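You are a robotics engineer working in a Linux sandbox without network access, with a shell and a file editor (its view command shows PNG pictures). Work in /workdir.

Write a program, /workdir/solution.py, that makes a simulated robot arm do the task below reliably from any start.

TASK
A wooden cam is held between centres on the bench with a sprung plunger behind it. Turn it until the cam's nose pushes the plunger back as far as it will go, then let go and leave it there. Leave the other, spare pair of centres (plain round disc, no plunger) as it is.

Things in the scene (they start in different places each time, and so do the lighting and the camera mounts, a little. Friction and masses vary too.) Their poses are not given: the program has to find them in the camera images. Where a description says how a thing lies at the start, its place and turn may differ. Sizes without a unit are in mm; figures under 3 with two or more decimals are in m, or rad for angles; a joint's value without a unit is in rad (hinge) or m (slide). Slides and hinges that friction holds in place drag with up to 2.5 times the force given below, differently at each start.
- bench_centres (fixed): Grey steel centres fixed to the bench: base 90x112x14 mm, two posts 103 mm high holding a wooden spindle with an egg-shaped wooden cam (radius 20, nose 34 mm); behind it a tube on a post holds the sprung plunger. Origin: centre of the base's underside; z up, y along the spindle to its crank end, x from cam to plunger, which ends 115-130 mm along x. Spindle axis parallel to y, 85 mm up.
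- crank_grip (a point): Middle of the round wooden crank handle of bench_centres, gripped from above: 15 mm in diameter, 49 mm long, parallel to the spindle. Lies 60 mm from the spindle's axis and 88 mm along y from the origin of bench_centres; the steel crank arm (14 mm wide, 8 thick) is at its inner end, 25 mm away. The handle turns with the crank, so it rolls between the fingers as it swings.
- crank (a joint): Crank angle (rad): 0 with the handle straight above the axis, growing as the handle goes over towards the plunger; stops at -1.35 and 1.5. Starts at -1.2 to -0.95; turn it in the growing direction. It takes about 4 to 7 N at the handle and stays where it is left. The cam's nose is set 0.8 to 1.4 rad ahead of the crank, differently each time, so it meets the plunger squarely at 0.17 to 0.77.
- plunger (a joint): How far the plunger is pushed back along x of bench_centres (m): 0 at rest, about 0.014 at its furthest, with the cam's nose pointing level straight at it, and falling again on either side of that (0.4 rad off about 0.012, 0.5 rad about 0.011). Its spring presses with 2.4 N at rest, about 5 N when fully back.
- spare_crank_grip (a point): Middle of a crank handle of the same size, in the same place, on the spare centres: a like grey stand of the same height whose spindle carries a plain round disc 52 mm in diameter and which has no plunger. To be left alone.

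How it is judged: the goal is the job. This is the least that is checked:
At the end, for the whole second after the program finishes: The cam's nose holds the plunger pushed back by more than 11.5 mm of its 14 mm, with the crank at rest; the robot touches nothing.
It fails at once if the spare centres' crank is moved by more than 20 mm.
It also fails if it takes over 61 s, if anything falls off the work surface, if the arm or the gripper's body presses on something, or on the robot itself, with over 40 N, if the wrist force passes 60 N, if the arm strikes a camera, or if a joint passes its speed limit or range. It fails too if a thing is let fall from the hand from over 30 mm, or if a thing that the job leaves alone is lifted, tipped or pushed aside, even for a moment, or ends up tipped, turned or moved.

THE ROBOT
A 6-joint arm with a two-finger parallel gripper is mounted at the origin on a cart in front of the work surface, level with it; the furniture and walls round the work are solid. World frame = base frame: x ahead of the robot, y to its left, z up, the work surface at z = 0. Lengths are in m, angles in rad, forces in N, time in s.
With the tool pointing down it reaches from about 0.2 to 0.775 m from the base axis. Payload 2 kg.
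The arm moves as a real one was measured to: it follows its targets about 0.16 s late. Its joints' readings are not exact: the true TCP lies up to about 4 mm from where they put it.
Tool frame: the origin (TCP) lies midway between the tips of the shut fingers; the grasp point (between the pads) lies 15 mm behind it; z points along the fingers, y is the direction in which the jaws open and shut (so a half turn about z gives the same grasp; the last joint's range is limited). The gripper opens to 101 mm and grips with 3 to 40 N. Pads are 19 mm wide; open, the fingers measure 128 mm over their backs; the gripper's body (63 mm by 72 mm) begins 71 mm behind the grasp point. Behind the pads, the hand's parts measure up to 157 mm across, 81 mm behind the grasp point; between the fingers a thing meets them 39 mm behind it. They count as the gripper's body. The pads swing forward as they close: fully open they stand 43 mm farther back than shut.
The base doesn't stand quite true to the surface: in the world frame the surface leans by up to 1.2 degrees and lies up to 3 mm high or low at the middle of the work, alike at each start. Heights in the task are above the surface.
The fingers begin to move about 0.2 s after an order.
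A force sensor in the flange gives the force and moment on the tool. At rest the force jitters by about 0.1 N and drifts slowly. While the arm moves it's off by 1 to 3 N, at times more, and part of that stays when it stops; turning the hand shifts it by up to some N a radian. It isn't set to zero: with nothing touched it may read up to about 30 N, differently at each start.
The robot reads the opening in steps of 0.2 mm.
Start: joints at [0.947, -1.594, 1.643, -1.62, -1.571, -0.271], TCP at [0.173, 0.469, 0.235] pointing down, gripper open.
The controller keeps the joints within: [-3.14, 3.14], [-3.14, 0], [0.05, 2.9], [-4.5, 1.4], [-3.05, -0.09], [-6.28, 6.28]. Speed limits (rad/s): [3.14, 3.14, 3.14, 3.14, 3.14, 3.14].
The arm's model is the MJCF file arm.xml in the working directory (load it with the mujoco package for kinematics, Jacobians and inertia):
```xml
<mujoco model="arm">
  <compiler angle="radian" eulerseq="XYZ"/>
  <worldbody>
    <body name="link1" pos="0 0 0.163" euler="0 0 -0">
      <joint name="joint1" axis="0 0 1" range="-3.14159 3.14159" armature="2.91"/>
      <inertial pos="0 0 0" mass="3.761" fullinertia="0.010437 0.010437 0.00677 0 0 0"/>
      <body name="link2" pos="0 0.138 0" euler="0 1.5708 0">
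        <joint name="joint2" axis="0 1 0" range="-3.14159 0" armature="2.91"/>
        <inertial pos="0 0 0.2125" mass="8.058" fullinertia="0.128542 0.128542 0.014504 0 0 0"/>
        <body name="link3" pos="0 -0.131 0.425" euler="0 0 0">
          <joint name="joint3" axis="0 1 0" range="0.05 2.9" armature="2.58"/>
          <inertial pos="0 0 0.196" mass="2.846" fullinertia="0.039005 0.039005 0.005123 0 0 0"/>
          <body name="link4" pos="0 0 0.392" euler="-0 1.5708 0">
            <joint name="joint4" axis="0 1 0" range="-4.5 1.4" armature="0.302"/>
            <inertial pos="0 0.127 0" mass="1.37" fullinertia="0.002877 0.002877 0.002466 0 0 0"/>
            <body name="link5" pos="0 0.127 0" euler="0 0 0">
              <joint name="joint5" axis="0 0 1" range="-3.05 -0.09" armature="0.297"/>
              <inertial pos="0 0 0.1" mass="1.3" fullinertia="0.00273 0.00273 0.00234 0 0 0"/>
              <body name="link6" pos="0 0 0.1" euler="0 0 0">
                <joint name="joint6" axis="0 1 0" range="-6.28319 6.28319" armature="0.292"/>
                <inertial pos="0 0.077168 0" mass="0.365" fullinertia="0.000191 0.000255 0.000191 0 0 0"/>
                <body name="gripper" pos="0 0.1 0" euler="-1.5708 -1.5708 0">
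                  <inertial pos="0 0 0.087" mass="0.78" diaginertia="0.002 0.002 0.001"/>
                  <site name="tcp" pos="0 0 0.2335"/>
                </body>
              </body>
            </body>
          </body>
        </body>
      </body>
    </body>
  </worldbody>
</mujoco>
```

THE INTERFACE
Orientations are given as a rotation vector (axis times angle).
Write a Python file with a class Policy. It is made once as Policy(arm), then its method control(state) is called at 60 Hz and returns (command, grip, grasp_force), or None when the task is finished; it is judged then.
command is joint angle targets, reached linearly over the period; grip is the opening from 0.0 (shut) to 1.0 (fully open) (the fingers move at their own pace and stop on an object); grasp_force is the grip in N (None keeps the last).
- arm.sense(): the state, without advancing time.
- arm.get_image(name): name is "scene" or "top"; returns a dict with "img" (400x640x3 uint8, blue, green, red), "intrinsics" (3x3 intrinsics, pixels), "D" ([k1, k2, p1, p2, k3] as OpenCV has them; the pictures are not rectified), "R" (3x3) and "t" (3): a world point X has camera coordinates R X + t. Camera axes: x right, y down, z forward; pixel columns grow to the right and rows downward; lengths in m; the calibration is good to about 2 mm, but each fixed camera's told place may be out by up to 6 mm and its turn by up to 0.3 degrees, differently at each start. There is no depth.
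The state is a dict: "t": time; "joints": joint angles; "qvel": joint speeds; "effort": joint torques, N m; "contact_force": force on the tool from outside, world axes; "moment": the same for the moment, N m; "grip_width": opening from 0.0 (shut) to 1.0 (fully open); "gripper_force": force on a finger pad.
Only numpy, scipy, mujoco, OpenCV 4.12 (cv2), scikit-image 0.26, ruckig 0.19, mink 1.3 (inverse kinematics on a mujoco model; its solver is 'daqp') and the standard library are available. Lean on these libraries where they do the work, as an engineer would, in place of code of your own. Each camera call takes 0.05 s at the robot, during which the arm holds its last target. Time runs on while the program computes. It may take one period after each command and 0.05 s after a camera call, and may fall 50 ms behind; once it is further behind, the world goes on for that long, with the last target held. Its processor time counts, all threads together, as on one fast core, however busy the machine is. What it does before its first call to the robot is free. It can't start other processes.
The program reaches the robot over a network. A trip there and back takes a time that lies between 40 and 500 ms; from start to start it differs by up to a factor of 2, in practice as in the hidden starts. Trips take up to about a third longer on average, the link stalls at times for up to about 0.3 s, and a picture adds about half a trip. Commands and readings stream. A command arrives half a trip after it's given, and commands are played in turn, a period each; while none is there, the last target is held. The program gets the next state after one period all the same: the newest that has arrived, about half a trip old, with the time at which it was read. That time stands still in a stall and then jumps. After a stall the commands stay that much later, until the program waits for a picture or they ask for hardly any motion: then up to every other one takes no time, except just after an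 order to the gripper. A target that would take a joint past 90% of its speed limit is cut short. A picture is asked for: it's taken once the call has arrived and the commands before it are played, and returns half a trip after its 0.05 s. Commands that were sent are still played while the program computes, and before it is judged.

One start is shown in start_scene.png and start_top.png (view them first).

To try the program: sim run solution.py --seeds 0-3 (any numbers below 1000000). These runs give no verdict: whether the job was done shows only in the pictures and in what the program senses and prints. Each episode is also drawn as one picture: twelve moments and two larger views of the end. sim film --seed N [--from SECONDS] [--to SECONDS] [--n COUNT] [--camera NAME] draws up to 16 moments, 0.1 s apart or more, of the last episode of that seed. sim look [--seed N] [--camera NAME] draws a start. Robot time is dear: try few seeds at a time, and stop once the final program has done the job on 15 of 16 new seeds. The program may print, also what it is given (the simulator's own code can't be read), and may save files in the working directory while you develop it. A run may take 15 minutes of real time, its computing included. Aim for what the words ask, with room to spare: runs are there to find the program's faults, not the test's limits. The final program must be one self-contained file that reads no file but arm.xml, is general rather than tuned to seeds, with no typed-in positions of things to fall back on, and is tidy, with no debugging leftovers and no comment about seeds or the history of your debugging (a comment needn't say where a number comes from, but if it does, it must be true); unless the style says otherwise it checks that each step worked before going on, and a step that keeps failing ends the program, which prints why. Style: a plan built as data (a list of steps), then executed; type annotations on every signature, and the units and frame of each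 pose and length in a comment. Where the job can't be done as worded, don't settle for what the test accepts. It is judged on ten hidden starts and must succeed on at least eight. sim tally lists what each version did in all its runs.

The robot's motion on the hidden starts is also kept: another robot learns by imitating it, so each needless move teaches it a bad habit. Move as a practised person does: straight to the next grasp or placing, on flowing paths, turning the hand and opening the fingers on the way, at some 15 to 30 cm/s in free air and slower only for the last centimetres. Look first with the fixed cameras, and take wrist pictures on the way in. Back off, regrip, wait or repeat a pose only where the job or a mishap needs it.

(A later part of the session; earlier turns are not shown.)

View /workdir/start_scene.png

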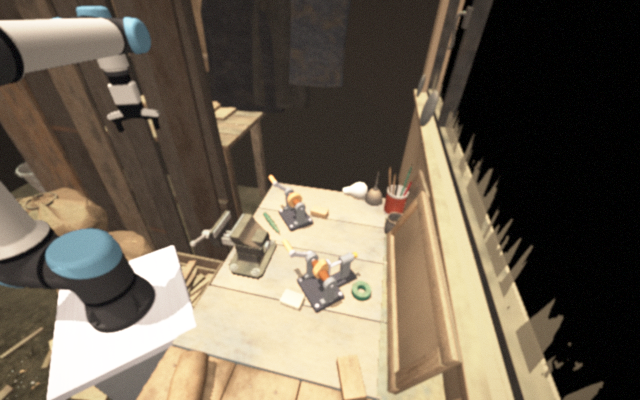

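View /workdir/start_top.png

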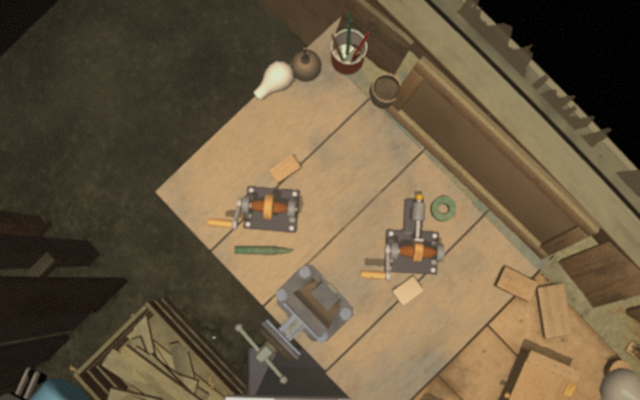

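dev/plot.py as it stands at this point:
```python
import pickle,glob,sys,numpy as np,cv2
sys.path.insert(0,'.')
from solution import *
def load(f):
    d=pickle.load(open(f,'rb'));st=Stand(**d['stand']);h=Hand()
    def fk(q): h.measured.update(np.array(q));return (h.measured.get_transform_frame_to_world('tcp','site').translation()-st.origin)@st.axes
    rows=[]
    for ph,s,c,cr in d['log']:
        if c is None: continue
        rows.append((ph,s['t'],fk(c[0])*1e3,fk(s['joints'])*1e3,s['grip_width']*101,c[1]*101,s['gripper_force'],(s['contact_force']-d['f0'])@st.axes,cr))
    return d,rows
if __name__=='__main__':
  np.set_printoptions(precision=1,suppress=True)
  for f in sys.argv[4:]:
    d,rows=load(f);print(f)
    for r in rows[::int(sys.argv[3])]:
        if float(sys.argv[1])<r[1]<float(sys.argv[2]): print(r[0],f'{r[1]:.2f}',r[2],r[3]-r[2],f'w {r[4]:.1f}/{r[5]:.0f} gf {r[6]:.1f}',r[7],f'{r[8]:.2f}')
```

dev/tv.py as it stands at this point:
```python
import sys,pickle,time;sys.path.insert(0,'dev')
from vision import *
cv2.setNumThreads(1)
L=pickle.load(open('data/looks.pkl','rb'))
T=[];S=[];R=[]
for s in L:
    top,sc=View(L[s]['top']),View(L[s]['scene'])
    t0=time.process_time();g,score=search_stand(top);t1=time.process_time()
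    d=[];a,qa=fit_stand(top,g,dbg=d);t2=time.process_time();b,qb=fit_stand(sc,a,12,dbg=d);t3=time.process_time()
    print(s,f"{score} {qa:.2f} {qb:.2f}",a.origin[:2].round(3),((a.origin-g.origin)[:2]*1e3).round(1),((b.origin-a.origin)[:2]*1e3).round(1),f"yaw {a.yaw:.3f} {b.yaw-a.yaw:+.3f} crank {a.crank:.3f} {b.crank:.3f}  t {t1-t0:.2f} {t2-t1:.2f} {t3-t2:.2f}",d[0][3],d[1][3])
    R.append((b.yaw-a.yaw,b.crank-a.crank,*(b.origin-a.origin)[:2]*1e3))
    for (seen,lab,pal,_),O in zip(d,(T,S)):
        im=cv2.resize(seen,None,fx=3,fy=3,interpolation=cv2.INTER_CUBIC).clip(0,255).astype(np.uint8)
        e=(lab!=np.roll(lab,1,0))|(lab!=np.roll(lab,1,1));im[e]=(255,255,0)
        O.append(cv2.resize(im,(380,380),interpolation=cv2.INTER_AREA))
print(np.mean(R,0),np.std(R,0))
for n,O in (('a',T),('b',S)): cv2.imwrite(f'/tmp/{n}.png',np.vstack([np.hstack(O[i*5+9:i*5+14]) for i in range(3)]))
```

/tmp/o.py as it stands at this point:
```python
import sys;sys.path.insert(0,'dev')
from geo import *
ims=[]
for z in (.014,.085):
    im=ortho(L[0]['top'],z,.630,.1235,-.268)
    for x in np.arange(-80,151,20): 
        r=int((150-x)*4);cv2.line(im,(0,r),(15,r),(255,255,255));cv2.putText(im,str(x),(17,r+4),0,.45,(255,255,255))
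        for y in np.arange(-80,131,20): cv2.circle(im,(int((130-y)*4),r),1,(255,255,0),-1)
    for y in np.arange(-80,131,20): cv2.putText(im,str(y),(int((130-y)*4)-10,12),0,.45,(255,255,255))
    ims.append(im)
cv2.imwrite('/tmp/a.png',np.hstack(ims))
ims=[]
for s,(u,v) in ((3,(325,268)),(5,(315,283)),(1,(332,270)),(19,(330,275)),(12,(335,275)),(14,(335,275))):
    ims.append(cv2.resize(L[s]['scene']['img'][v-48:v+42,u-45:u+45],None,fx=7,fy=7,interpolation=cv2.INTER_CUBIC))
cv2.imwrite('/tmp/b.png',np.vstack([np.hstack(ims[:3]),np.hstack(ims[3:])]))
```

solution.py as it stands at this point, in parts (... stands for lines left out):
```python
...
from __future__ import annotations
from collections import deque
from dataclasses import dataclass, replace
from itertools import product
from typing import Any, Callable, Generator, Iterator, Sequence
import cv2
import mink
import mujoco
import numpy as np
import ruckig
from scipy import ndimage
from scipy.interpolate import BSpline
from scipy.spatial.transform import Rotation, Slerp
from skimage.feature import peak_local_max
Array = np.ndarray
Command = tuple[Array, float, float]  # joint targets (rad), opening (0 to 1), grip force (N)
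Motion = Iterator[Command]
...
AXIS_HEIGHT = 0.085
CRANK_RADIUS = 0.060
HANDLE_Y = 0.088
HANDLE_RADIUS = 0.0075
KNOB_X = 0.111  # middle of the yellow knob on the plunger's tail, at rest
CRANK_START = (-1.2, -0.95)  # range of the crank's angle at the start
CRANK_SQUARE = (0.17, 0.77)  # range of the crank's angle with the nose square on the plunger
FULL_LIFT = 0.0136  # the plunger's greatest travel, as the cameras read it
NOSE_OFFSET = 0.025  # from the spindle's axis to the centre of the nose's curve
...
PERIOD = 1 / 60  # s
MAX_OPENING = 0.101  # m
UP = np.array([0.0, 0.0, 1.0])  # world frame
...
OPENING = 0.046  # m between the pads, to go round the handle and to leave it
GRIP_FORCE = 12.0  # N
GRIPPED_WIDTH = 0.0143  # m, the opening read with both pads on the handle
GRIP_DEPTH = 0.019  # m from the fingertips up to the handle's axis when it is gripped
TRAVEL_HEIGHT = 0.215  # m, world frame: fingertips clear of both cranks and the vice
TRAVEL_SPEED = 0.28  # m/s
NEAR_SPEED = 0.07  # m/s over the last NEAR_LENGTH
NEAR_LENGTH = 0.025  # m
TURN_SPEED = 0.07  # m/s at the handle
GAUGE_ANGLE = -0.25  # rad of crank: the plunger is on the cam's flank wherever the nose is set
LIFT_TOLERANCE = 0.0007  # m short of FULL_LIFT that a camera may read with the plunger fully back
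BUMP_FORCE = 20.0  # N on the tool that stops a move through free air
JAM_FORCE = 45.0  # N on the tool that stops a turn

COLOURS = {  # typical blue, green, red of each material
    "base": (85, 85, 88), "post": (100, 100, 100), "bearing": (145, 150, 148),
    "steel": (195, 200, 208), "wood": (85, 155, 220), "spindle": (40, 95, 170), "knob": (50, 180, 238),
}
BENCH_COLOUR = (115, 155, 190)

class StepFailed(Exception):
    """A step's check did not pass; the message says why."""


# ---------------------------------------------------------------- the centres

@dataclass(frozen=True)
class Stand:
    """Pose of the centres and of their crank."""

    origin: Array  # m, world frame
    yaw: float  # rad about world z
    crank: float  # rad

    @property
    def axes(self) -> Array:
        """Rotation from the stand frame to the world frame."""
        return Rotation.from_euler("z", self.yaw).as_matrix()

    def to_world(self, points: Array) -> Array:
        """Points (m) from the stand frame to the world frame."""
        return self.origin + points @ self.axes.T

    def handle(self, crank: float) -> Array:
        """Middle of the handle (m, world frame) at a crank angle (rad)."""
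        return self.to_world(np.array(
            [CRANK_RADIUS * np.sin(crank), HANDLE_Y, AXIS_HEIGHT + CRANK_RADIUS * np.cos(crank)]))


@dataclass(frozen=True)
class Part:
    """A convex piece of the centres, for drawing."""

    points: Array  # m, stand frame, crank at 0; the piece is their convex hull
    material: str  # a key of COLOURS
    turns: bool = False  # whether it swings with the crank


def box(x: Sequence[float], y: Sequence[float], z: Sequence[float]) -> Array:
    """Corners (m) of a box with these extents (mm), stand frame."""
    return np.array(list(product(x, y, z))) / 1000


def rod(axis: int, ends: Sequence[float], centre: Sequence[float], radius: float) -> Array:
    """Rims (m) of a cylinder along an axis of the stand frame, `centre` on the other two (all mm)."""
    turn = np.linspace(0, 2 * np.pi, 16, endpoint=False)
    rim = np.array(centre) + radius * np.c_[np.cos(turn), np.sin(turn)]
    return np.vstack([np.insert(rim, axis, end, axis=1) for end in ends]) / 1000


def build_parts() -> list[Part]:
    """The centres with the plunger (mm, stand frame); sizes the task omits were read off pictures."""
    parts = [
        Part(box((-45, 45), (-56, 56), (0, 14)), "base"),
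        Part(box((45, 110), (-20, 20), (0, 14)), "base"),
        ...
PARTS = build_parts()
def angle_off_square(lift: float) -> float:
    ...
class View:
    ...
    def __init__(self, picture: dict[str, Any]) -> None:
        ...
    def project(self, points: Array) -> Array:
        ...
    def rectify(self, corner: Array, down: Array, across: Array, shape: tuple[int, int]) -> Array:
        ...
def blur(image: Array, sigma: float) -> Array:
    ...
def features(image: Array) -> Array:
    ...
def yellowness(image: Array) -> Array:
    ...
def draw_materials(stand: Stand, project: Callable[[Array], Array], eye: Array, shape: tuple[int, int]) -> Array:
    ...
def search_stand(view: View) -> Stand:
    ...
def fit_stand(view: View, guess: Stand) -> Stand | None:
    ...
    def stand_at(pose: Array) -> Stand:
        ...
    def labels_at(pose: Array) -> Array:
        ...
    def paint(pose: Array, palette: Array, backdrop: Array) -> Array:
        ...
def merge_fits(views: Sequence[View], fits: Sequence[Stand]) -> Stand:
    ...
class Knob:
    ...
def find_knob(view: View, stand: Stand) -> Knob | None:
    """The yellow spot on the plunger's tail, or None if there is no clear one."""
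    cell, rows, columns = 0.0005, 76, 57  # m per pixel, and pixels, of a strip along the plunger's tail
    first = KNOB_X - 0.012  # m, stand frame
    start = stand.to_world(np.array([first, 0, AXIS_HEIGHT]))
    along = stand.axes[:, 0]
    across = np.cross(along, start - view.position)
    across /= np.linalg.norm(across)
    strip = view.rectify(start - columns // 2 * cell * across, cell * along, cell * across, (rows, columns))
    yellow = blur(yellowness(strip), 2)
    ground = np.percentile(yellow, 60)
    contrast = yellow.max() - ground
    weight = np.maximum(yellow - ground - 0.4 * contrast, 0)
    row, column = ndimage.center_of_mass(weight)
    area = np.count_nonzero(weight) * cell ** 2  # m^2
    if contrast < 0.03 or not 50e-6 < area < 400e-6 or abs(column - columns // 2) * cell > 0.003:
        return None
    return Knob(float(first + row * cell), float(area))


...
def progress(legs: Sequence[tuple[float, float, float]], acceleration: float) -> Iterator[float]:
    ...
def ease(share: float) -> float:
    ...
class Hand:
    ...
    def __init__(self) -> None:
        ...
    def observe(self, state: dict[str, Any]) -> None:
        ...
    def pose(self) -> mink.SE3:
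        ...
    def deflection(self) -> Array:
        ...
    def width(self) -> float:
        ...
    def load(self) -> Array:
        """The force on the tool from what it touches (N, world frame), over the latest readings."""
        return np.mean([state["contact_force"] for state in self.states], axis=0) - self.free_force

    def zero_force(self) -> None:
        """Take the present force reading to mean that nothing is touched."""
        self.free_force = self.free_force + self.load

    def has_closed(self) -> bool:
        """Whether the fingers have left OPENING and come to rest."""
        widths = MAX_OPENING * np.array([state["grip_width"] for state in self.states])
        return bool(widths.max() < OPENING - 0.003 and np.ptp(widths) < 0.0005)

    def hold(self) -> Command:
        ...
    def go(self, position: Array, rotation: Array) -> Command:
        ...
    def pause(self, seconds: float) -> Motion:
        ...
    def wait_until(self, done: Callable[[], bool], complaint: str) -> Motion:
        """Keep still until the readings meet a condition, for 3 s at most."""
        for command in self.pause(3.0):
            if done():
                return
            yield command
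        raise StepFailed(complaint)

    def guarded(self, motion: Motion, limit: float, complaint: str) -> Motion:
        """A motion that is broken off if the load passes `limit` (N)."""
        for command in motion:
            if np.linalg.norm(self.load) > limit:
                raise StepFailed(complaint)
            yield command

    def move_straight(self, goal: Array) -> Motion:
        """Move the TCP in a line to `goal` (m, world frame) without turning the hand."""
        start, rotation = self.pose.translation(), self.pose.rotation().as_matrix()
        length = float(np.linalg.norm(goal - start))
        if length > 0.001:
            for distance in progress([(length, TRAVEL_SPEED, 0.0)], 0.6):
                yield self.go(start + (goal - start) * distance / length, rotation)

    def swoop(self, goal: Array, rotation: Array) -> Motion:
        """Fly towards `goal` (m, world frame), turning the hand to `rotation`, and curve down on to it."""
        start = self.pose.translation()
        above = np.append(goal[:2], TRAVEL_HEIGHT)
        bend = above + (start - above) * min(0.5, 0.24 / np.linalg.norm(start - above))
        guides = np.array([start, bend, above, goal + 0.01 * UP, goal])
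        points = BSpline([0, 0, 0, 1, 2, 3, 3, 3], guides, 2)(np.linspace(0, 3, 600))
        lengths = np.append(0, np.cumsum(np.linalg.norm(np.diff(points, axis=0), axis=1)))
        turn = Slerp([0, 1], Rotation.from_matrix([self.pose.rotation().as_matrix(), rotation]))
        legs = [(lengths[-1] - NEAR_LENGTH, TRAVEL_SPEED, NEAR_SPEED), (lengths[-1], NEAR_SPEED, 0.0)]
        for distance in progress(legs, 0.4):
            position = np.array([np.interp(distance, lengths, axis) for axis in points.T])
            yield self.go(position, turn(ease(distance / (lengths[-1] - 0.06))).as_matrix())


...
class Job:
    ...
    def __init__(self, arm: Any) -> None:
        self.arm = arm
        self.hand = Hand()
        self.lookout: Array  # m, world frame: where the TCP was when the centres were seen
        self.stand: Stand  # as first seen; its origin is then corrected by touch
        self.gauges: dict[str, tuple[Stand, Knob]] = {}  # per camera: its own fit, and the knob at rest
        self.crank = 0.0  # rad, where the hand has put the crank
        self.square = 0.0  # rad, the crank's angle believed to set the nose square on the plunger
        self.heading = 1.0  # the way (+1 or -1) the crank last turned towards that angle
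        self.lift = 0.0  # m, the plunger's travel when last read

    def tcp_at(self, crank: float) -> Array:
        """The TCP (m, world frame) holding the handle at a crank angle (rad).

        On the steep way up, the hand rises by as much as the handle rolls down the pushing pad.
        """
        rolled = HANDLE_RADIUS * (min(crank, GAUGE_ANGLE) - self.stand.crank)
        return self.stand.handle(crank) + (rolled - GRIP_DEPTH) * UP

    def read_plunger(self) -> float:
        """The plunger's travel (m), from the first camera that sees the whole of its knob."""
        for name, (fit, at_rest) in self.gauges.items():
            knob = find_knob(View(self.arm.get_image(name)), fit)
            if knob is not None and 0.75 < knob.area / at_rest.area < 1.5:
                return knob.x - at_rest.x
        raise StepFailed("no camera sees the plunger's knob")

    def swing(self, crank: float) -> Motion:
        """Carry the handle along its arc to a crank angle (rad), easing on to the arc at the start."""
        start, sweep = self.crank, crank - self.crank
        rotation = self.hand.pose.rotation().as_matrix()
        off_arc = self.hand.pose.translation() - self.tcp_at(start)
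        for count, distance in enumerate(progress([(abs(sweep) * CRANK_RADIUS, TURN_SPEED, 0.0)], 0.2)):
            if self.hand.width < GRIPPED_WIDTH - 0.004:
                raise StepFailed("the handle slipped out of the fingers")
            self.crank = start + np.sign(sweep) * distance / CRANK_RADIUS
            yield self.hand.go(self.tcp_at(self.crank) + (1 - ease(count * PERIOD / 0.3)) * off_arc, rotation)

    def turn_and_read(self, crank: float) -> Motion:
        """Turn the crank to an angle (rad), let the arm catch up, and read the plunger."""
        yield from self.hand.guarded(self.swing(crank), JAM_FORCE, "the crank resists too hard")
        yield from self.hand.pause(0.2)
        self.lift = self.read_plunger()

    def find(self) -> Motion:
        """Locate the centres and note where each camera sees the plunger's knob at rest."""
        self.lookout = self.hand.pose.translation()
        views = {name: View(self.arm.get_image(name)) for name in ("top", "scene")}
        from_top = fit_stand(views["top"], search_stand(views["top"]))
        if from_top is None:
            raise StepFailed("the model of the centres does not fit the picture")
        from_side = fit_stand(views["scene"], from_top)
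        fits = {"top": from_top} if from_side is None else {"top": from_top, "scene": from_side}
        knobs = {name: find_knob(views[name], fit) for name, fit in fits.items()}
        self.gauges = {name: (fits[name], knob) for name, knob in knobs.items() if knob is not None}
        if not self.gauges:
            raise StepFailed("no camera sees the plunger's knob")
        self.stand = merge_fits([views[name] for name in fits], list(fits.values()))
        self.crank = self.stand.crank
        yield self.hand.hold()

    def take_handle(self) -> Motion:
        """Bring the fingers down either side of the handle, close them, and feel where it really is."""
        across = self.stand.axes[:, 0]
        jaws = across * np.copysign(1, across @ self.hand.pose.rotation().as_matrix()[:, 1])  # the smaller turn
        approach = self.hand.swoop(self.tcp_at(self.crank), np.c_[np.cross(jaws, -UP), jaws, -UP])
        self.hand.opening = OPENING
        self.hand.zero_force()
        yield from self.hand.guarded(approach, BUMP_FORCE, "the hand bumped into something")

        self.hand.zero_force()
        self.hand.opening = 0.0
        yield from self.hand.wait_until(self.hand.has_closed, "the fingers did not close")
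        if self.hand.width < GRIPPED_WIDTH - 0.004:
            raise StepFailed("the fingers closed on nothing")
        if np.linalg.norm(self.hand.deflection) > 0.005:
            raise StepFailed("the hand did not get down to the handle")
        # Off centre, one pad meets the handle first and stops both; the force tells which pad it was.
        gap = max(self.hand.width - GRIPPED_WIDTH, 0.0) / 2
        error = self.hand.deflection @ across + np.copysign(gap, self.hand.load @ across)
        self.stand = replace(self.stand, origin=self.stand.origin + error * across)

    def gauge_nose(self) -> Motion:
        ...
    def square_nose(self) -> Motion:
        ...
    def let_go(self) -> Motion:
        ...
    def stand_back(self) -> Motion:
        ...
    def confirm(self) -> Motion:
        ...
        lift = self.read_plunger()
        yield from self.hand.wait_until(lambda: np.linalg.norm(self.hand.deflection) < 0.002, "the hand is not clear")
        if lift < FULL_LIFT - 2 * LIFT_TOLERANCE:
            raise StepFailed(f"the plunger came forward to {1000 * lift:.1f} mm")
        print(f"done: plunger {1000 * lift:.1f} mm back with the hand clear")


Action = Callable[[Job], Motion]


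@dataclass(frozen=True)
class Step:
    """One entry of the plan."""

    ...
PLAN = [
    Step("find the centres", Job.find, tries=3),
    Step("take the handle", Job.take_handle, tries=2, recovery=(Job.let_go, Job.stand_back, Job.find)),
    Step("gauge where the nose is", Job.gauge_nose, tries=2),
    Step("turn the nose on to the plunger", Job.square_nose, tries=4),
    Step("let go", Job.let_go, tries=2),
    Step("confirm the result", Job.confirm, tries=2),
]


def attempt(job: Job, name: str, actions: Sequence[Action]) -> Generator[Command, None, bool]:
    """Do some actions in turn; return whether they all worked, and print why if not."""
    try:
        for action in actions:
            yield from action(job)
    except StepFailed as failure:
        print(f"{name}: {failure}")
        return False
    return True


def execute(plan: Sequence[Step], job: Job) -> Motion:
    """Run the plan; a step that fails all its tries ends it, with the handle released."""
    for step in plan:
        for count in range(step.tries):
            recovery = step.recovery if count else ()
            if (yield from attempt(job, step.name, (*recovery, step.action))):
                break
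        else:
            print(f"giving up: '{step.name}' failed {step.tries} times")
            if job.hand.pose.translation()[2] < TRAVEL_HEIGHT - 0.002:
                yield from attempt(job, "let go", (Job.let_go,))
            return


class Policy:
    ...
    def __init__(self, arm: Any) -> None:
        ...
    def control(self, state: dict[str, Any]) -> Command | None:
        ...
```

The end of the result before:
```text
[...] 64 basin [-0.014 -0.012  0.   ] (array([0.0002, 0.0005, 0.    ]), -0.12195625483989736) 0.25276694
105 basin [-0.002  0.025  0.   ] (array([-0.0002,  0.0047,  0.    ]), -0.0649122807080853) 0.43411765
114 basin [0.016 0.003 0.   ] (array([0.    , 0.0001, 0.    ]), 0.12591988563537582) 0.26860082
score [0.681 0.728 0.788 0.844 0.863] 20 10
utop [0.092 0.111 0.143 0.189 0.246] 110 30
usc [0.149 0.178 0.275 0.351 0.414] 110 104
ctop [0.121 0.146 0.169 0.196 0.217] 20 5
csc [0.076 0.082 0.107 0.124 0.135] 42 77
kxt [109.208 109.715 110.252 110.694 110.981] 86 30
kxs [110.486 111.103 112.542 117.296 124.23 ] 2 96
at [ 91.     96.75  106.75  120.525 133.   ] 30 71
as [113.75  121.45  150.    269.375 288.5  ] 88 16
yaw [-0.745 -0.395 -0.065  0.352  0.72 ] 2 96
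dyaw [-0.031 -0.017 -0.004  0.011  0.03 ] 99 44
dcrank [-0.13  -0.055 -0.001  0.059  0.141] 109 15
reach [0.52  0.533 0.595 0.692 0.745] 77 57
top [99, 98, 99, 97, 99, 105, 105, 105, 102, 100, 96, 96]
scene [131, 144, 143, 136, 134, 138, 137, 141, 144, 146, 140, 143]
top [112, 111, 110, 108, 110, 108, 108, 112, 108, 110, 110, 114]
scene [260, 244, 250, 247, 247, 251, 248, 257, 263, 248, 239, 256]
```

```bash
cd /workdir; cat > /tmp/k.py <<'E'
import sys,pickle;sys.path.insert(0,'.')
src=open('solution.py').read().replace("    if contrast < 0.03","    C.append((strip,yellow,row,column))\n    if contrast < 0.03")
C=[];exec(src)
L=pickle.load(open('data/looks.pkl','rb'));R=[];F={}
for s in L:
    top,sc=View(L[s]['top']),View(L[s]['scene'])
    a=fit_stand(top,search_stand(top));b=fit_stand(sc,a);F[s]=(vars(a),vars(b));find_knob(sc,b);R.append((s,*C[-1]))
pickle.dump(F,open('data/fits.pkl','wb'))
R.sort(key=lambda r:-abs(r[3]-25)-2*abs(r[4]-28))
ims=[]
for s,st,y,r,c in R[:14]:
    im=np.vstack([st,cv2.merge([y*1200]*3)]).clip(0,255).astype(np.uint8);im=cv2.resize(im,None,fx=2.3,fy=2.3);cv2.putText(im,f'{s} {r:.0f} {c:.0f}',(2,14),0,.5,(0,0,255));ims.append(im)
cv2.imwrite('/tmp/a.png',np.hstack(ims))
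E
OMP_NUM_THREADS=1 python /tmp/k.py
```

View /tmp/a.png

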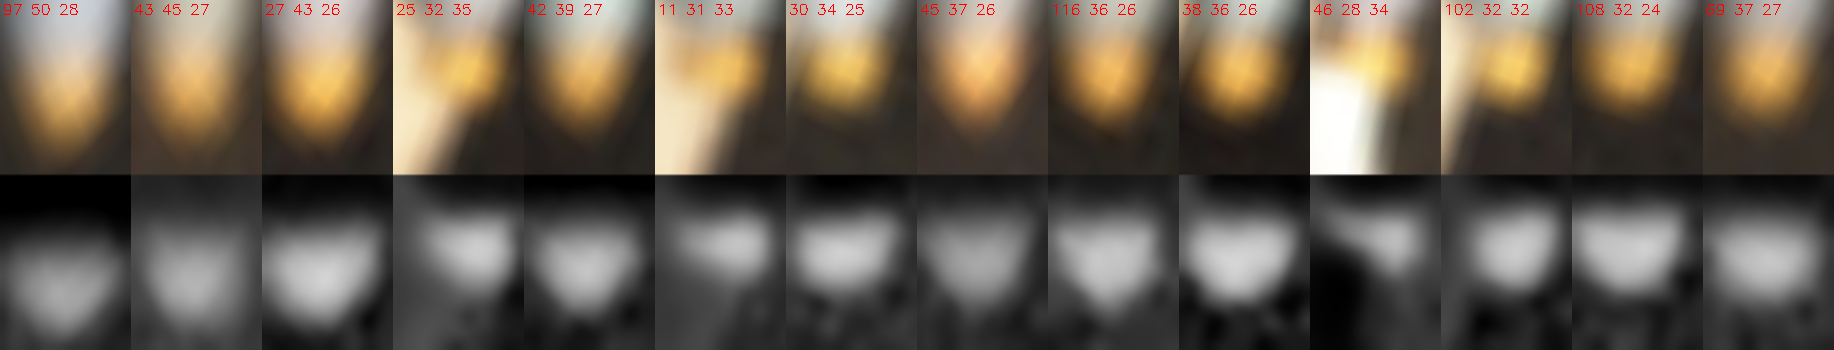

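```bash
cd /workdir; python - <<'E'
s=open('solution.py').read()
def rep(a,b):
    global s
    assert s.count(a)==1,a
    s=s.replace(a,b)
rep('''    across = np.cross(along, start - view.position)
    across /= np.linalg.norm(across)
''','''    sight = (start - view.position) / np.linalg.norm(start - view.position)
    if abs(sight @ along) > 0.62:  # seen this nearly end on, the tube hides part of the knob
        return None
    across = np.cross(along, sight)
    across /= np.linalg.norm(across)
''')
rep("cell > 0.003:\n        return None","cell > 0.004:\n        return None")
rep("LIFT_TOLERANCE = 0.0007 ","LIFT_TOLERANCE = 0.0008 ")
rep("0.75 < knob.area","0.8 < knob.area")
a=s.index("        self.square = 0.0  #");b=s.index("    def tcp_at")
s=s[:a]+'''        self.square = 0.0  # rad, the crank's angle believed to set the nose square on the plunger
        self.heading = 1.0  # the way (+1 or -1) the crank last turned towards that angle
        self.lifts: list[float] = []  # m, the plunger's travel each time it was read

'''+s[b:]
rep('''                return knob.x - at_rest.x
''','''                self.lifts.append(knob.x - at_rest.x)
                return self.lifts[-1]
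''')
a=s.index("    def swing(");b=s.index("    def find(self)")
s=s[:a]+'''    def turn_to(self, crank: float) -> Motion:
        """Carry the handle along its arc to a crank angle (rad), easing on to the arc at the start."""
        start, sweep = self.crank, crank - self.crank
        rotation = self.hand.pose.rotation().as_matrix()
        off_arc = self.hand.pose.translation() - self.tcp_at(start)
        for count, distance in enumerate(progress([(abs(sweep) * CRANK_RADIUS, TURN_SPEED, 0.0)], 0.2)):
            if self.hand.width < GRIPPED_WIDTH - 0.004:
                raise StepFailed("the handle slipped out of the fingers")
            if np.linalg.norm(self.hand.load) > JAM_FORCE:
                raise StepFailed("the crank resists too hard")
            self.crank = start + np.sign(sweep) * distance / CRANK_RADIUS
            yield self.hand.go(self.tcp_at(self.crank) + (1 - ease(count * PERIOD / 0.3)) * off_arc, rotation)

'''+s[b:]
a=s.index("    def guarded(");b=s.index("    def move_straight")
s=s[:a]+s[b:]
rep('''        for distance in progress(legs, 0.4):
''','''        self.zero_force()
        for distance in progress(legs, 0.4):
            if np.linalg.norm(self.load) > BUMP_FORCE:
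                raise StepFailed("the hand bumped into something")
''')
a=s.index("    def take_handle(");b=s.index("Action = Callable")
s=s[:a]+'''    def reach(self) -> Motion:
        """Bring the part-open fingers down either side of the handle, by the smaller turn of the wrist."""
        across = self.stand.axes[:, 0]
        jaws = across * np.copysign(1, across @ self.hand.pose.rotation().as_matrix()[:, 1])
        self.hand.opening = OPENING
        yield from self.hand.swoop(self.tcp_at(self.crank), np.c_[np.cross(jaws, -UP), jaws, -UP])

    def grip(self) -> Motion:
        """Close the fingers on the handle, and feel where it really is."""
        self.hand.zero_force()
        self.hand.opening = 0.0
        yield from self.hand.wait_until(self.hand.has_closed, "the fingers did not close")
        if self.hand.width < GRIPPED_WIDTH - 0.004:
            raise StepFailed("the fingers closed on nothing")
        if np.linalg.norm(self.hand.deflection) > 0.005:
            raise StepFailed("the hand did not get down to the handle")
        # Off centre, one pad meets the handle first and stops both; the force tells which pad it was.
        across = self.stand.axes[:, 0]
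        gap = max(self.hand.width - GRIPPED_WIDTH, 0.0) / 2
        error = self.hand.deflection @ across + np.copysign(gap, self.hand.load @ across)
        self.stand = replace(self.stand, origin=self.stand.origin + error * across)

    def gauge_nose(self) -> Motion:
        """Turn the cam's flank on to the plunger, whose travel then tells where the nose is."""
        yield from self.turn_to(GAUGE_ANGLE)
        yield from self.hand.pause(0.2)  # the arm runs this much behind its targets
        lift = self.read_plunger()
        self.square = GAUGE_ANGLE + angle_off_square(lift)
        if not CRANK_SQUARE[0] - 0.2 < self.square < CRANK_SQUARE[1] + 0.2:
            raise StepFailed(f"a plunger travel of {1000 * lift:.1f} mm does not fit the crank's angle")
        print(f"plunger {1000 * lift:.1f} mm back on the flank: nose square at crank {self.square:.2f} rad")

    def square_nose(self) -> Motion:
        """Turn the nose square on to the plunger."""
        yield from self.turn_to(self.square)

    def let_go(self) -> Motion:
        """Open the fingers, and see that the cam alone holds the plunger fully back."""
        self.hand.opening = OPENING
        yield from self.hand.pause(0.3)  # until the pads have left the handle
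        lift = self.read_plunger()
        yield from self.hand.wait_until(self.hand.has_opened, "the fingers did not open")
        if lift < FULL_LIFT - LIFT_TOLERANCE:
            raise StepFailed(f"the plunger is only {1000 * lift:.1f} mm back")
        print(f"plunger {1000 * lift:.1f} mm back with the handle released")

    def correct_nose(self) -> Motion:
        """If the plunger was last seen short, grip again and turn further, or back if the last turn lost ground."""
        if len(self.lifts) < 2 or self.lifts[-1] >= FULL_LIFT - LIFT_TOLERANCE:
            return
        if self.lifts[-1] < self.lifts[-2]:
            self.heading = -self.heading
        aim = self.crank + self.heading * angle_off_square(self.lifts[-1])
        yield from self.hand.wait_until(self.hand.has_opened, "the fingers did not open")
        yield from self.grip()
        yield from self.turn_to(float(np.clip(aim, CRANK_SQUARE[0] - 0.3, CRANK_SQUARE[1] + 0.3)))

    def withdraw(self) -> Motion:
        """Lift the open hand clear of the handle."""
        self.hand.opening = OPENING
        yield from self.hand.wait_until(self.hand.has_opened, "the fingers did not open")
        position = self.hand.pose.translation()
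        yield from self.hand.move_straight(np.append(position[:2], max(position[2], TRAVEL_HEIGHT)))
        yield from self.hand.wait_until(self.hand.has_arrived, "the hand did not come clear")

    def stand_back(self) -> Motion:
        """Take the arm out of the cameras' way again."""
        yield from self.hand.move_straight(self.lookout)
        yield from self.hand.wait_until(self.hand.has_arrived, "the arm did not get out of the way")


'''+s[b:]
rep('''    def has_closed(self)''','''    def has_arrived(self) -> bool:
        """Whether the TCP is at its ordered place."""
        return bool(np.linalg.norm(self.deflection) < 0.002)

    def has_opened(self) -> bool:
        """Whether the fingers are well clear of the handle."""
        return self.width > GRIPPED_WIDTH + 0.01

    def has_closed(self)''')
a=s.index("@dataclass(frozen=True)\nclass Step:");b=s.index("def attempt")
s=s[:a]+'''@dataclass(frozen=True)
class Step:
    """One entry of the plan."""

    name: str
    actions: tuple[Action, ...]
    tries: int
    recovery: tuple[Action, ...] = ()  # done before each further try


PLAN = [
    Step("find the centres", (Job.find,), tries=3),
    Step("take the handle", (Job.reach, Job.grip), tries=2, recovery=(Job.withdraw, Job.stand_back, Job.find)),
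    Step("gauge where the nose is", (Job.gauge_nose,), tries=2),
    Step("turn the nose on to the plunger", (Job.square_nose,), tries=2),
    Step("let go", (Job.let_go,), tries=4, recovery=(Job.correct_nose,)),
    Step("withdraw", (Job.withdraw,), tries=2),
]


'''+s[b:]
rep("(*recovery, step.action)","recovery + step.actions")
rep('''            if job.hand.pose.translation()[2] < TRAVEL_HEIGHT - 0.002:
                yield from attempt(job, "let go", (Job.let_go,))
''','''            yield from attempt(job, "withdraw", (Job.withdraw,))
''')
open('solution.py','w').write(s)
E
cat > dev/logged.py <<'E'
import sys,pickle,time,os
os.chdir('/workdir'); exec(open('/workdir/solution.py').read())
_P=Policy
class Rec:
    def __init__(s,arm): s.arm=arm; s.pics=[]
    def get_image(s,n):
        p=s.arm.get_image(n); s.pics.append((n,p)); return p
_fk=find_knob
def find_knob(v,st):
    k=_fk(v,st); print('  knob','top' if v.position[2]>1 else 'scene',None if k is None else (round(k.x*1e3,2),round(k.area*1e6))); return k
_g=Job.grip
class Policy(_P):
    def __init__(s,arm): s.rec=Rec(arm); super().__init__(s.rec); s.log=[]; s.o=None
    def control(s,st):
        c=super().control(st); j=s.job
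        o=j.stand.origin
        if s.o is None: print('  stand',o.round(3),round(j.stand.yaw,2),round(j.stand.crank,2))
        elif (o!=s.o).any(): print('  t',st['t'],'touch correction mm',((o-s.o)@j.stand.axes*1e3).round(1),'w',round(j.hand.width*1e3,1),(j.hand.load@j.stand.axes).round(1))
        s.o=o; s.log.append(('',st,c,j.crank))
        if c is None:
            pickle.dump(dict(log=s.log,pics=s.rec.pics,stand=vars(j.stand),f0=j.hand.free_force),open(f'/workdir/data/r_{o[0]:.3f}_{o[1]:.3f}.pkl','wb'))
        return c
E
sim run dev/logged.py --seeds 2,9,20,97
```

```text
seed 2: ran (10.92 s, 0.22 s of it while the program computed)
  peaks (forces smoothed over 0.04 s; joint_speed as a share of its limit): {'wrist_N': 24.12, 'joint_speed': 0.19}
  printed:
      knob top (110.3, 112)
      knob scene (109.42, 116)
      stand [ 0.652 -0.036  0.   ] -0.74 -0.96
      t 5.075 touch correction mm [1.5 0.  0. ] w 14.1 [11.8  1.6 -1.7]
      knob top (116.37, 109)
    plunger 6.1 mm back on the flank: nose square at crank 0.55 rad
      knob top (123.15, 98)
    plunger 12.9 mm back with the handle released
seed 9: ran (10.46 s, 0.28 s of it while the program computed)
  peaks (forces smoothed over 0.04 s; joint_speed as a share of its limit): {'wrist_N': 22.7, 'joint_speed': 0.32}
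  printed:
      knob top (110.49, 102)
      knob scene (112.46, 122)
      stand [ 0.501 -0.127  0.   ] 0.01 -0.98
      t 4.85 touch correction mm [-1.2 -0.   0. ] w 14.5 [-17.5   2.3  16.3]
      knob top (119.39, 104)
    plunger 8.9 mm back on the flank: nose square at crank 0.37 rad
      knob top (123.92, 103)
    plunger 13.4 mm back with the handle released
seed 20: ran (11.1 s, 0.28 s of it while the program computed)
  peaks (forces smoothed over 0.04 s; joint_speed as a share of its limit): {'wrist_N': 23.75, 'joint_speed': 0.32}
  printed:
      knob top (110.25, 98)
      knob scene (112.48, 141)
      stand [ 0.453 -0.281  0.002] -0.11 -1.09
      t 5.2833 touch correction mm [ 1.2 -0.   0. ] w 14.3 [11.9 -0.5 -1.9]
      knob top (117.07, 96)
    plunger 6.8 mm back on the flank: nose square at crank 0.50 rad
      knob top (123.73, 92)
    plunger 13.5 mm back with the handle released
seed 97: ran (9.37 s, 0.22 s of it while the program computed)
  peaks (forces smoothed over 0.04 s; joint_speed as a share of its limit): {'wrist_N': 33.93, 'joint_speed': 0.55}
  printed:
      knob top (109.89, 111)
      knob scene None
      stand [0.518 0.143 0.001] 0.73 -1.0
      t 3.9583 touch correction mm [-2.6  0.   0. ] w 17.2 [-17.    4.1  15.8]
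      knob top (120.38, 111)
    plunger 10.5 mm back on the flank: nose square at crank 0.25 rad
      knob top (123.25, 108)
    plunger 13.4 mm back with the handle released
seed 2 drawn, picture: /workdir/pics/film_8_2.png
seed 9 drawn, picture: /workdir/pics/film_8_9.png
seed 20 drawn, picture: /workdir/pics/film_8_20.png
seed 97 drawn, picture: /workdir/pics/film_8_97.png
4 run
```

View /workdir/pics/film_8_9.png

```bash
cd /workdir; python dev/plot.py 3.7 9.5 6 data/r_0.51*; python dev/plot.py 5 11 8 data/r_0.65*
cat > dev/ends.py <<'E'
import pickle,glob,cv2,numpy as np,sys
sys.path.insert(0,'.')
from solution import *
cols=[]
for f in sys.argv[1:]:
    d=pickle.load(open(f,'rb'));st=Stand(**d['stand']);r=[]
    tops=[p for n,p in d['pics'] if n=='top'];fit=fit_stand(View(tops[0]),search_stand(View(tops[0])))
    for p in (tops[0],tops[1],tops[-1]):
        c=.0003
        r.append(View(p).rectify(fit.to_world(np.array([.14,.035,.085])),-c*fit.axes[:,0],-c*fit.axes[:,1],(300,233)).clip(0,255).astype(np.uint8))
        for x in (115,129): cv2.line(r[-1],(60,int((140-x)/.3)),(80,int((140-x)/.3)),(255,0,0))
    cols.append(np.vstack(r))
cv2.imwrite('/tmp/a.png',np.hstack(cols))
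E
python dev/ends.py data/r_*
```

View /tmp/a.png

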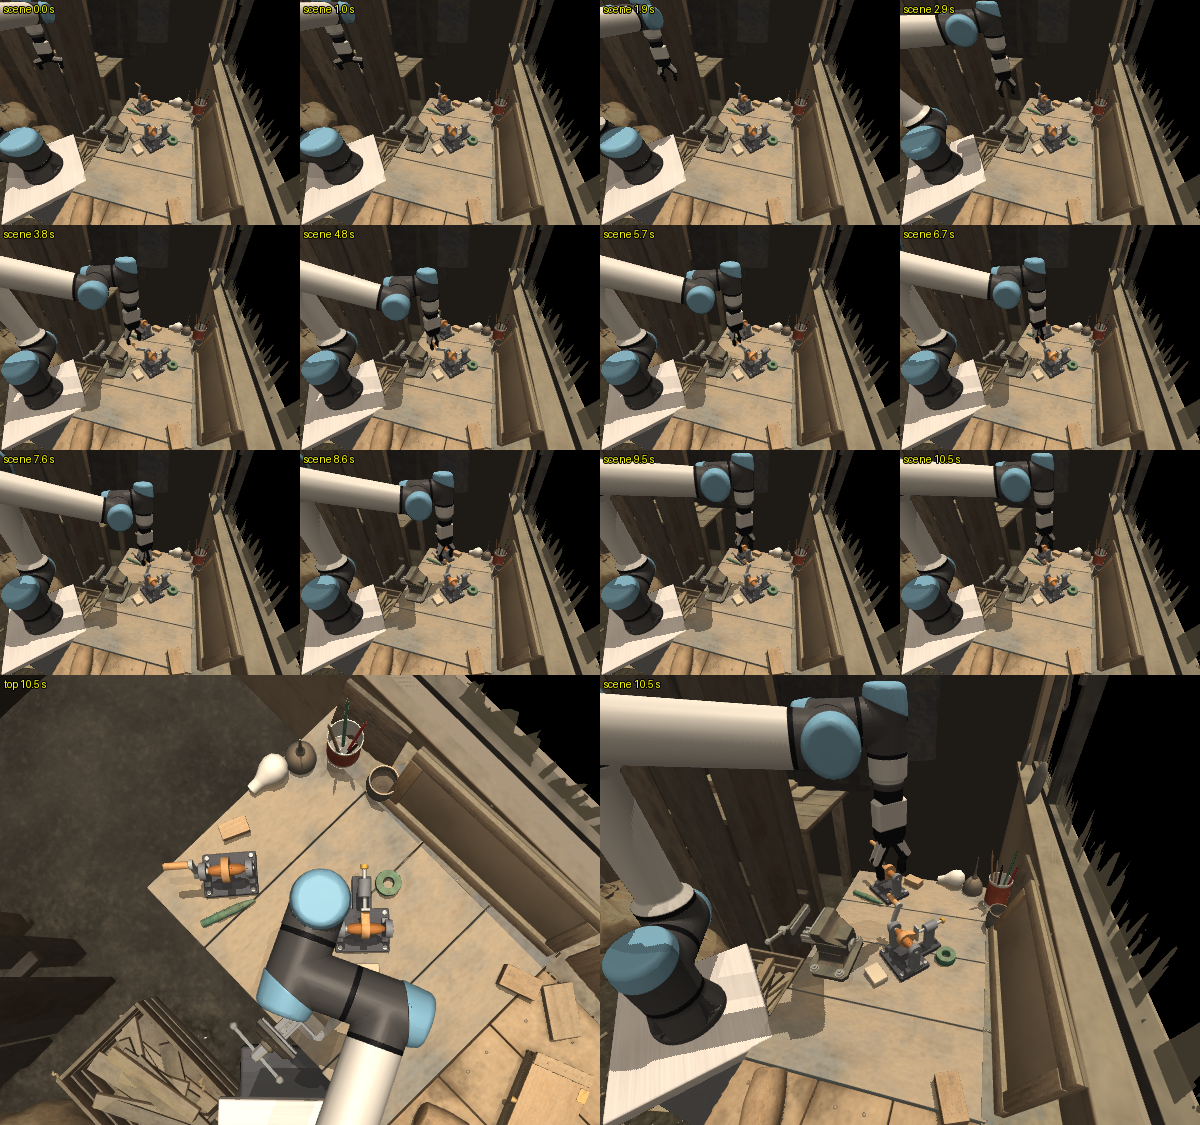

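```text
data/r_0.516_0.142.pkl
 3.81 [-47.9  88.   98.4] [-0.2  0.  -0. ] w 19.0/0 gf 8.2 [-16.1   4.4  13.1] -1.00
 3.90 [-47.9  88.   98.4] [-1.2  0.1  0. ] w 17.4/0 gf 8.7 [-17.    4.1  15.7] -1.00
 4.01 [-48.   88.   98.5] [-1.1  0.1 -0. ] w 17.2/0 gf 8.7 [-16.9   4.   15.2] -1.00
 4.10 [-48.5  88.   99.6] [-0.6  0.  -1.1] w 17.2/0 gf 8.7 [-16.9   4.   15.1] -0.98
 4.19 [-47.9  88.  102.5] [-1.3  0.1 -4. ] w 17.0/0 gf 8.8 [-17.4   3.4  14.8] -0.93
 4.30 [-44.8  88.  107. ] [-5.   0.1 -8.2] w 15.5/0 gf 9.5 [-18.8   2.3   8.8] -0.84
 4.41 [-40.1  88.  112.6] [ -9.8   0.2 -12.3] w 14.3/0 gf 10.8 [-13.1  -1.6  -5.3] -0.73
 4.50 [-34.7  88.  117.8] [-13.4   0.1 -14.3] w 14.3/0 gf 10.8 [-12.3  -1.   -5.1] -0.62
 4.59 [-28.7  88.  122.4] [-16.3   0.1 -14.6] w 14.3/0 gf 11.2 [-16.3  -1.1  -2.2] -0.50
 4.70 [-22.9  88.  126. ] [-17.3   0.1 -12.6] w 14.3/0 gf 12.3 [-21.2  -0.    2.9] -0.39
 4.78 [-18.4  88.  128.3] [-17.4   0.  -10.6] w 14.3/0 gf 12.8 [-24.3   2.    8.7] -0.31
 4.91 [-15.7  88.  129.4] [-12.8  -0.   -6. ] w 14.3/0 gf 13.8 [-26.5   4.2  17.1] -0.27
 5.01 [-14.9  88.  129.7] [-8.4 -0.1 -3.1] w 14.3/0 gf 14.0 [-25.5   4.   19.6] -0.25
 5.11 [-14.8  88.  129.8] [-4.6 -0.1 -1. ] w 14.3/0 gf 13.6 [-24.    4.1  21. ] -0.25
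 5.21 [-14.8  88.  129.8] [-2.6 -0.1 -0.1] w 14.3/0 gf 13.2 [-22.6   4.   21.2] -0.25
 5.47 [-14.8  88.  129.8] [-1.6 -0.2  0.4] w 14.3/0 gf 12.9 [-22.    3.3  20.4] -0.25
 5.57 [-14.2  88.  129.9] [-2.1 -0.2  0.2] w 14.3/0 gf 12.9 [-22.4   3.6  20.6] -0.24
 5.67 [-11.9  88.  130.4] [-4.4 -0.2 -0.3] w 14.3/0 gf 12.9 [-21.9   3.7  20.8] -0.20
 5.77 [ -7.5  88.  131.2] [-8.2 -0.2 -0.8] w 14.3/0 gf 13.1 [-22.8   4.   21.8] -0.13
 5.86 [ -1.4  88.  131.6] [-13.   -0.2  -0.8] w 14.3/0 gf 13.3 [-23.6   4.6  25.6] -0.02
 5.97 [  5.1  88.  131.4] [-15.9  -0.3  -0.1] w 14.3/0 gf 12.3 [-21.3   3.4  22.5] 0.09
 6.07 [ 10.4  88.  130.7] [-16.   -0.3   1.1] w 14.3/0 gf 12.5 [-18.4   2.2  18.1] 0.17
 6.15 [ 13.6  88.  130.1] [-14.2  -0.4   1.9] w 14.3/0 gf 12.8 [-15.4   1.2  16.6] 0.23
 6.27 [ 15.   88.  129.7] [-8.8 -0.4  1.7] w 14.3/0 gf 12.2 [-13.3  -0.1  14.4] 0.25
 6.37 [ 15.1  88.  129.7] [-4.6 -0.4  1.1] w 14.3/46 gf 11.5 [-12.6   0.2  12.7] 0.25
 6.47 [ 15.1  88.  129.7] [-2.2 -0.4  0.7] w 14.3/46 gf 11.4 [-12.2  -0.1  11.3] 0.25
 6.57 [ 15.1  88.  129.7] [-1.2 -0.4  0.5] w 14.3/46 gf 11.5 [-11.8   0.   12.4] 0.25
 6.67 [ 15.1  88.  129.7] [-0.7 -0.4  0.4] w 16.4/46 gf 0.0 [0.1 0.2 0.5] 0.25
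 7.01 [ 15.1  88.  130.5] [ 0.  -0.  -0.8] w 46.0/46 gf 0.0 [-0.2  0.1  0. ] 0.25
 7.11 [ 15.1  88.  135.8] [-0. -0. -6.] w 46.0/46 gf 0.0 [-0.3  0.2 -0.1] 0.25
 7.21 [ 15.1  88.  147. ] [ -0.1   0.  -16.5] w 46.0/46 gf 0.0 [-0.2 -0.3 -0.2] 0.25
 7.30 [ 15.1  88.  163.8] [ -0.1   0.1 -30.1] w 46.0/46 gf 0.0 [ 0.2  0.1 -0.7] 0.25
 7.41 [ 15.1  88.  182.6] [ -0.1   0.1 -39.9] w 46.0/46 gf 0.0 [-0.2 -0.2 -1.1] 0.25
 7.50 [ 15.1  88.  198.6] [ -0.    0.  -43.3] w 46.0/46 gf 0.0 [-0.3 -0.4 -0.9] 0.25
 7.61 [ 15.1  88.  208.9] [  0.2  -0.1 -35.2] w 46.0/46 gf 0.0 [-0.   0.1  0.2] 0.25
 7.70 [ 15.1  88.  213.2] [  0.3  -0.2 -24.9] w 46.0/46 gf 0.0 [ 0.9 -0.7 -0.2] 0.25
 7.81 [ 15.1  88.  213.7] [  0.3  -0.2 -11.6] w 46.0/46 gf 0.0 [0.7 0.3 0.4] 0.25
 7.91 [ 15.1  88.  213.7] [ 0.2 -0.1 -4.2] w 46.0/46 gf 0.0 [-0.3 -0.3  0.2] 0.25
data/r_0.653_-0.037.pkl
 5.08 [-50.6  88.  100.4] [ 1.5 -0.1  0.5] w 14.1/0 gf 16.8 [10.7  1.8 -1.4] -0.96
 5.22 [-49.2  88.  101.6] [ 0.  -0.1 -0.6] w 14.1/0 gf 16.8 [10.1  1.6 -1.4] -0.94
 5.33 [-45.6  88.  105.7] [-3.5 -0.1 -4.8] w 14.1/0 gf 16.7 [10.5  1.9 -1.4] -0.86
 5.48 [-40.   88.  112.4] [ -8.9  -0.1 -11.2] w 14.1/0 gf 16.0 [ 4.9  2.8 -7.1] -0.73
 5.59 [-32.7  88.  119.2] [-15.5  -0.2 -17. ] w 14.1/0 gf 15.2 [ -1.1   3.4 -14. ] -0.58
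 5.75 [-24.7  88.  124.7] [-19.   -0.1 -16.5] w 14.1/0 gf 14.9 [-6.   0.4 -9.5] -0.42
 5.85 [-18.3  88.  128. ] [-20.7  -0.1 -14.6] w 14.1/0 gf 14.9 [-9.2 -1.4 -6.3] -0.31
 6.02 [-15.3  88.  129.3] [-14.7  -0.   -8.1] w 14.1/0 gf 15.1 [-14.   -2.8  -2.3] -0.26
 6.14 [-14.8  88.  129.5] [-8.7 -0.  -4.1] w 14.1/0 gf 14.8 [-14.5  -3.8   0.1] -0.25
 6.28 [-14.8  88.  129.5] [-3.9 -0.1 -1.6] w 14.1/0 gf 14.4 [-13.9  -4.    0.9] -0.25
 6.65 [-14.7  88.  129.5] [-2.  -0.1 -0.7] w 14.1/0 gf 14.1 [-13.6  -3.9   0.5] -0.25
 6.80 [-12.4  88.  130. ] [-4.3 -0.1 -1.3] w 14.1/0 gf 14.1 [-13.8  -3.8   0.5] -0.21
 6.93 [ -6.6  88.  131. ] [-9.9 -0.1 -2.1] w 14.1/0 gf 14.1 [-13.9  -4.    1.6] -0.11
 7.07 [  2.2  88.  131.3] [-16.8  -0.   -1.8] w 14.1/0 gf 14.4 [-15.5  -5.2   4.9] 0.04
 7.20 [ 11.5  88.  130.2] [-20.9   0.    0.7] w 14.1/0 gf 15.2 [-17.4  -7.1  13. ] 0.19
 7.33 [ 20.4  88.  127.8] [-22.    0.2   4.3] w 14.1/0 gf 15.5 [-16.2  -6.1  14.5] 0.35
 7.47 [ 27.2  88.  124.8] [-19.7   0.4   6.6] w 14.1/0 gf 15.0 [-13.5  -4.1  12.8] 0.47
 7.59 [ 30.6  88.  123. ] [-14.7   0.4   6.5] w 14.1/0 gf 14.9 [-11.9  -3.   11.8] 0.53
 7.72 [ 31.2  88.  122.6] [-7.8  0.5  4. ] w 14.1/0 gf 15.1 [-11.5  -2.1   9.3] 0.55
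 7.87 [ 31.2  88.  122.6] [-3.1  0.5  1.7] w 14.1/46 gf 15.2 [-11.   -1.5  10.2] 0.55
 7.97 [ 31.2  88.  122.6] [-1.6  0.5  1. ] w 14.1/46 gf 15.2 [-9.9 -1.5 10.2] 0.55
 8.38 [ 31.2  88.  122.8] [-0.   0.  -0.2] w 45.6/46 gf 0.0 [-0.4 -0.6  0.2] 0.55
 8.53 [ 31.2  88.  128.6] [ 0.   0.  -6.1] w 46.0/46 gf 0.0 [-0.1  0.1 -0.4] 0.55
 8.67 [ 31.2  88.  145. ] [ -0.   -0.  -21.7] w 46.0/46 gf 0.0 [-0.  -0.2 -0.3] 0.55
 8.76 [ 31.2  88.  170.1] [ -0.1  -0.1 -44.1] w 46.0/46 gf 0.0 [-0.  -0.  -1.4] 0.55
 8.90 [ 31.2  88.  194.7] [ -0.1  -0.1 -56.2] w 46.0/46 gf 0.0 [-0.   0.3 -1.2] 0.55
 9.05 [ 31.2  88.  209.8] [  0.1   0.1 -48.1] w 46.0/46 gf 0.0 [ 0.4 -0.4 -0.4] 0.55
 9.19 [ 31.2  88.  214.7] [  0.3   0.2 -27.8] w 46.0/46 gf 0.0 [ 0.2  0.3 -0.5] 0.55
 9.32 [ 31.2  88.  214.8] [  0.3   0.2 -10.8] w 46.0/46 gf 0.0 [0.3 0.1 0.2] 0.55
 9.44 [ 31.2  88.  214.8] [ 0.2  0.1 -3.1] w 46.0/46 gf 0.0 [ 0.3 -0.1  0.3] 0.55
```

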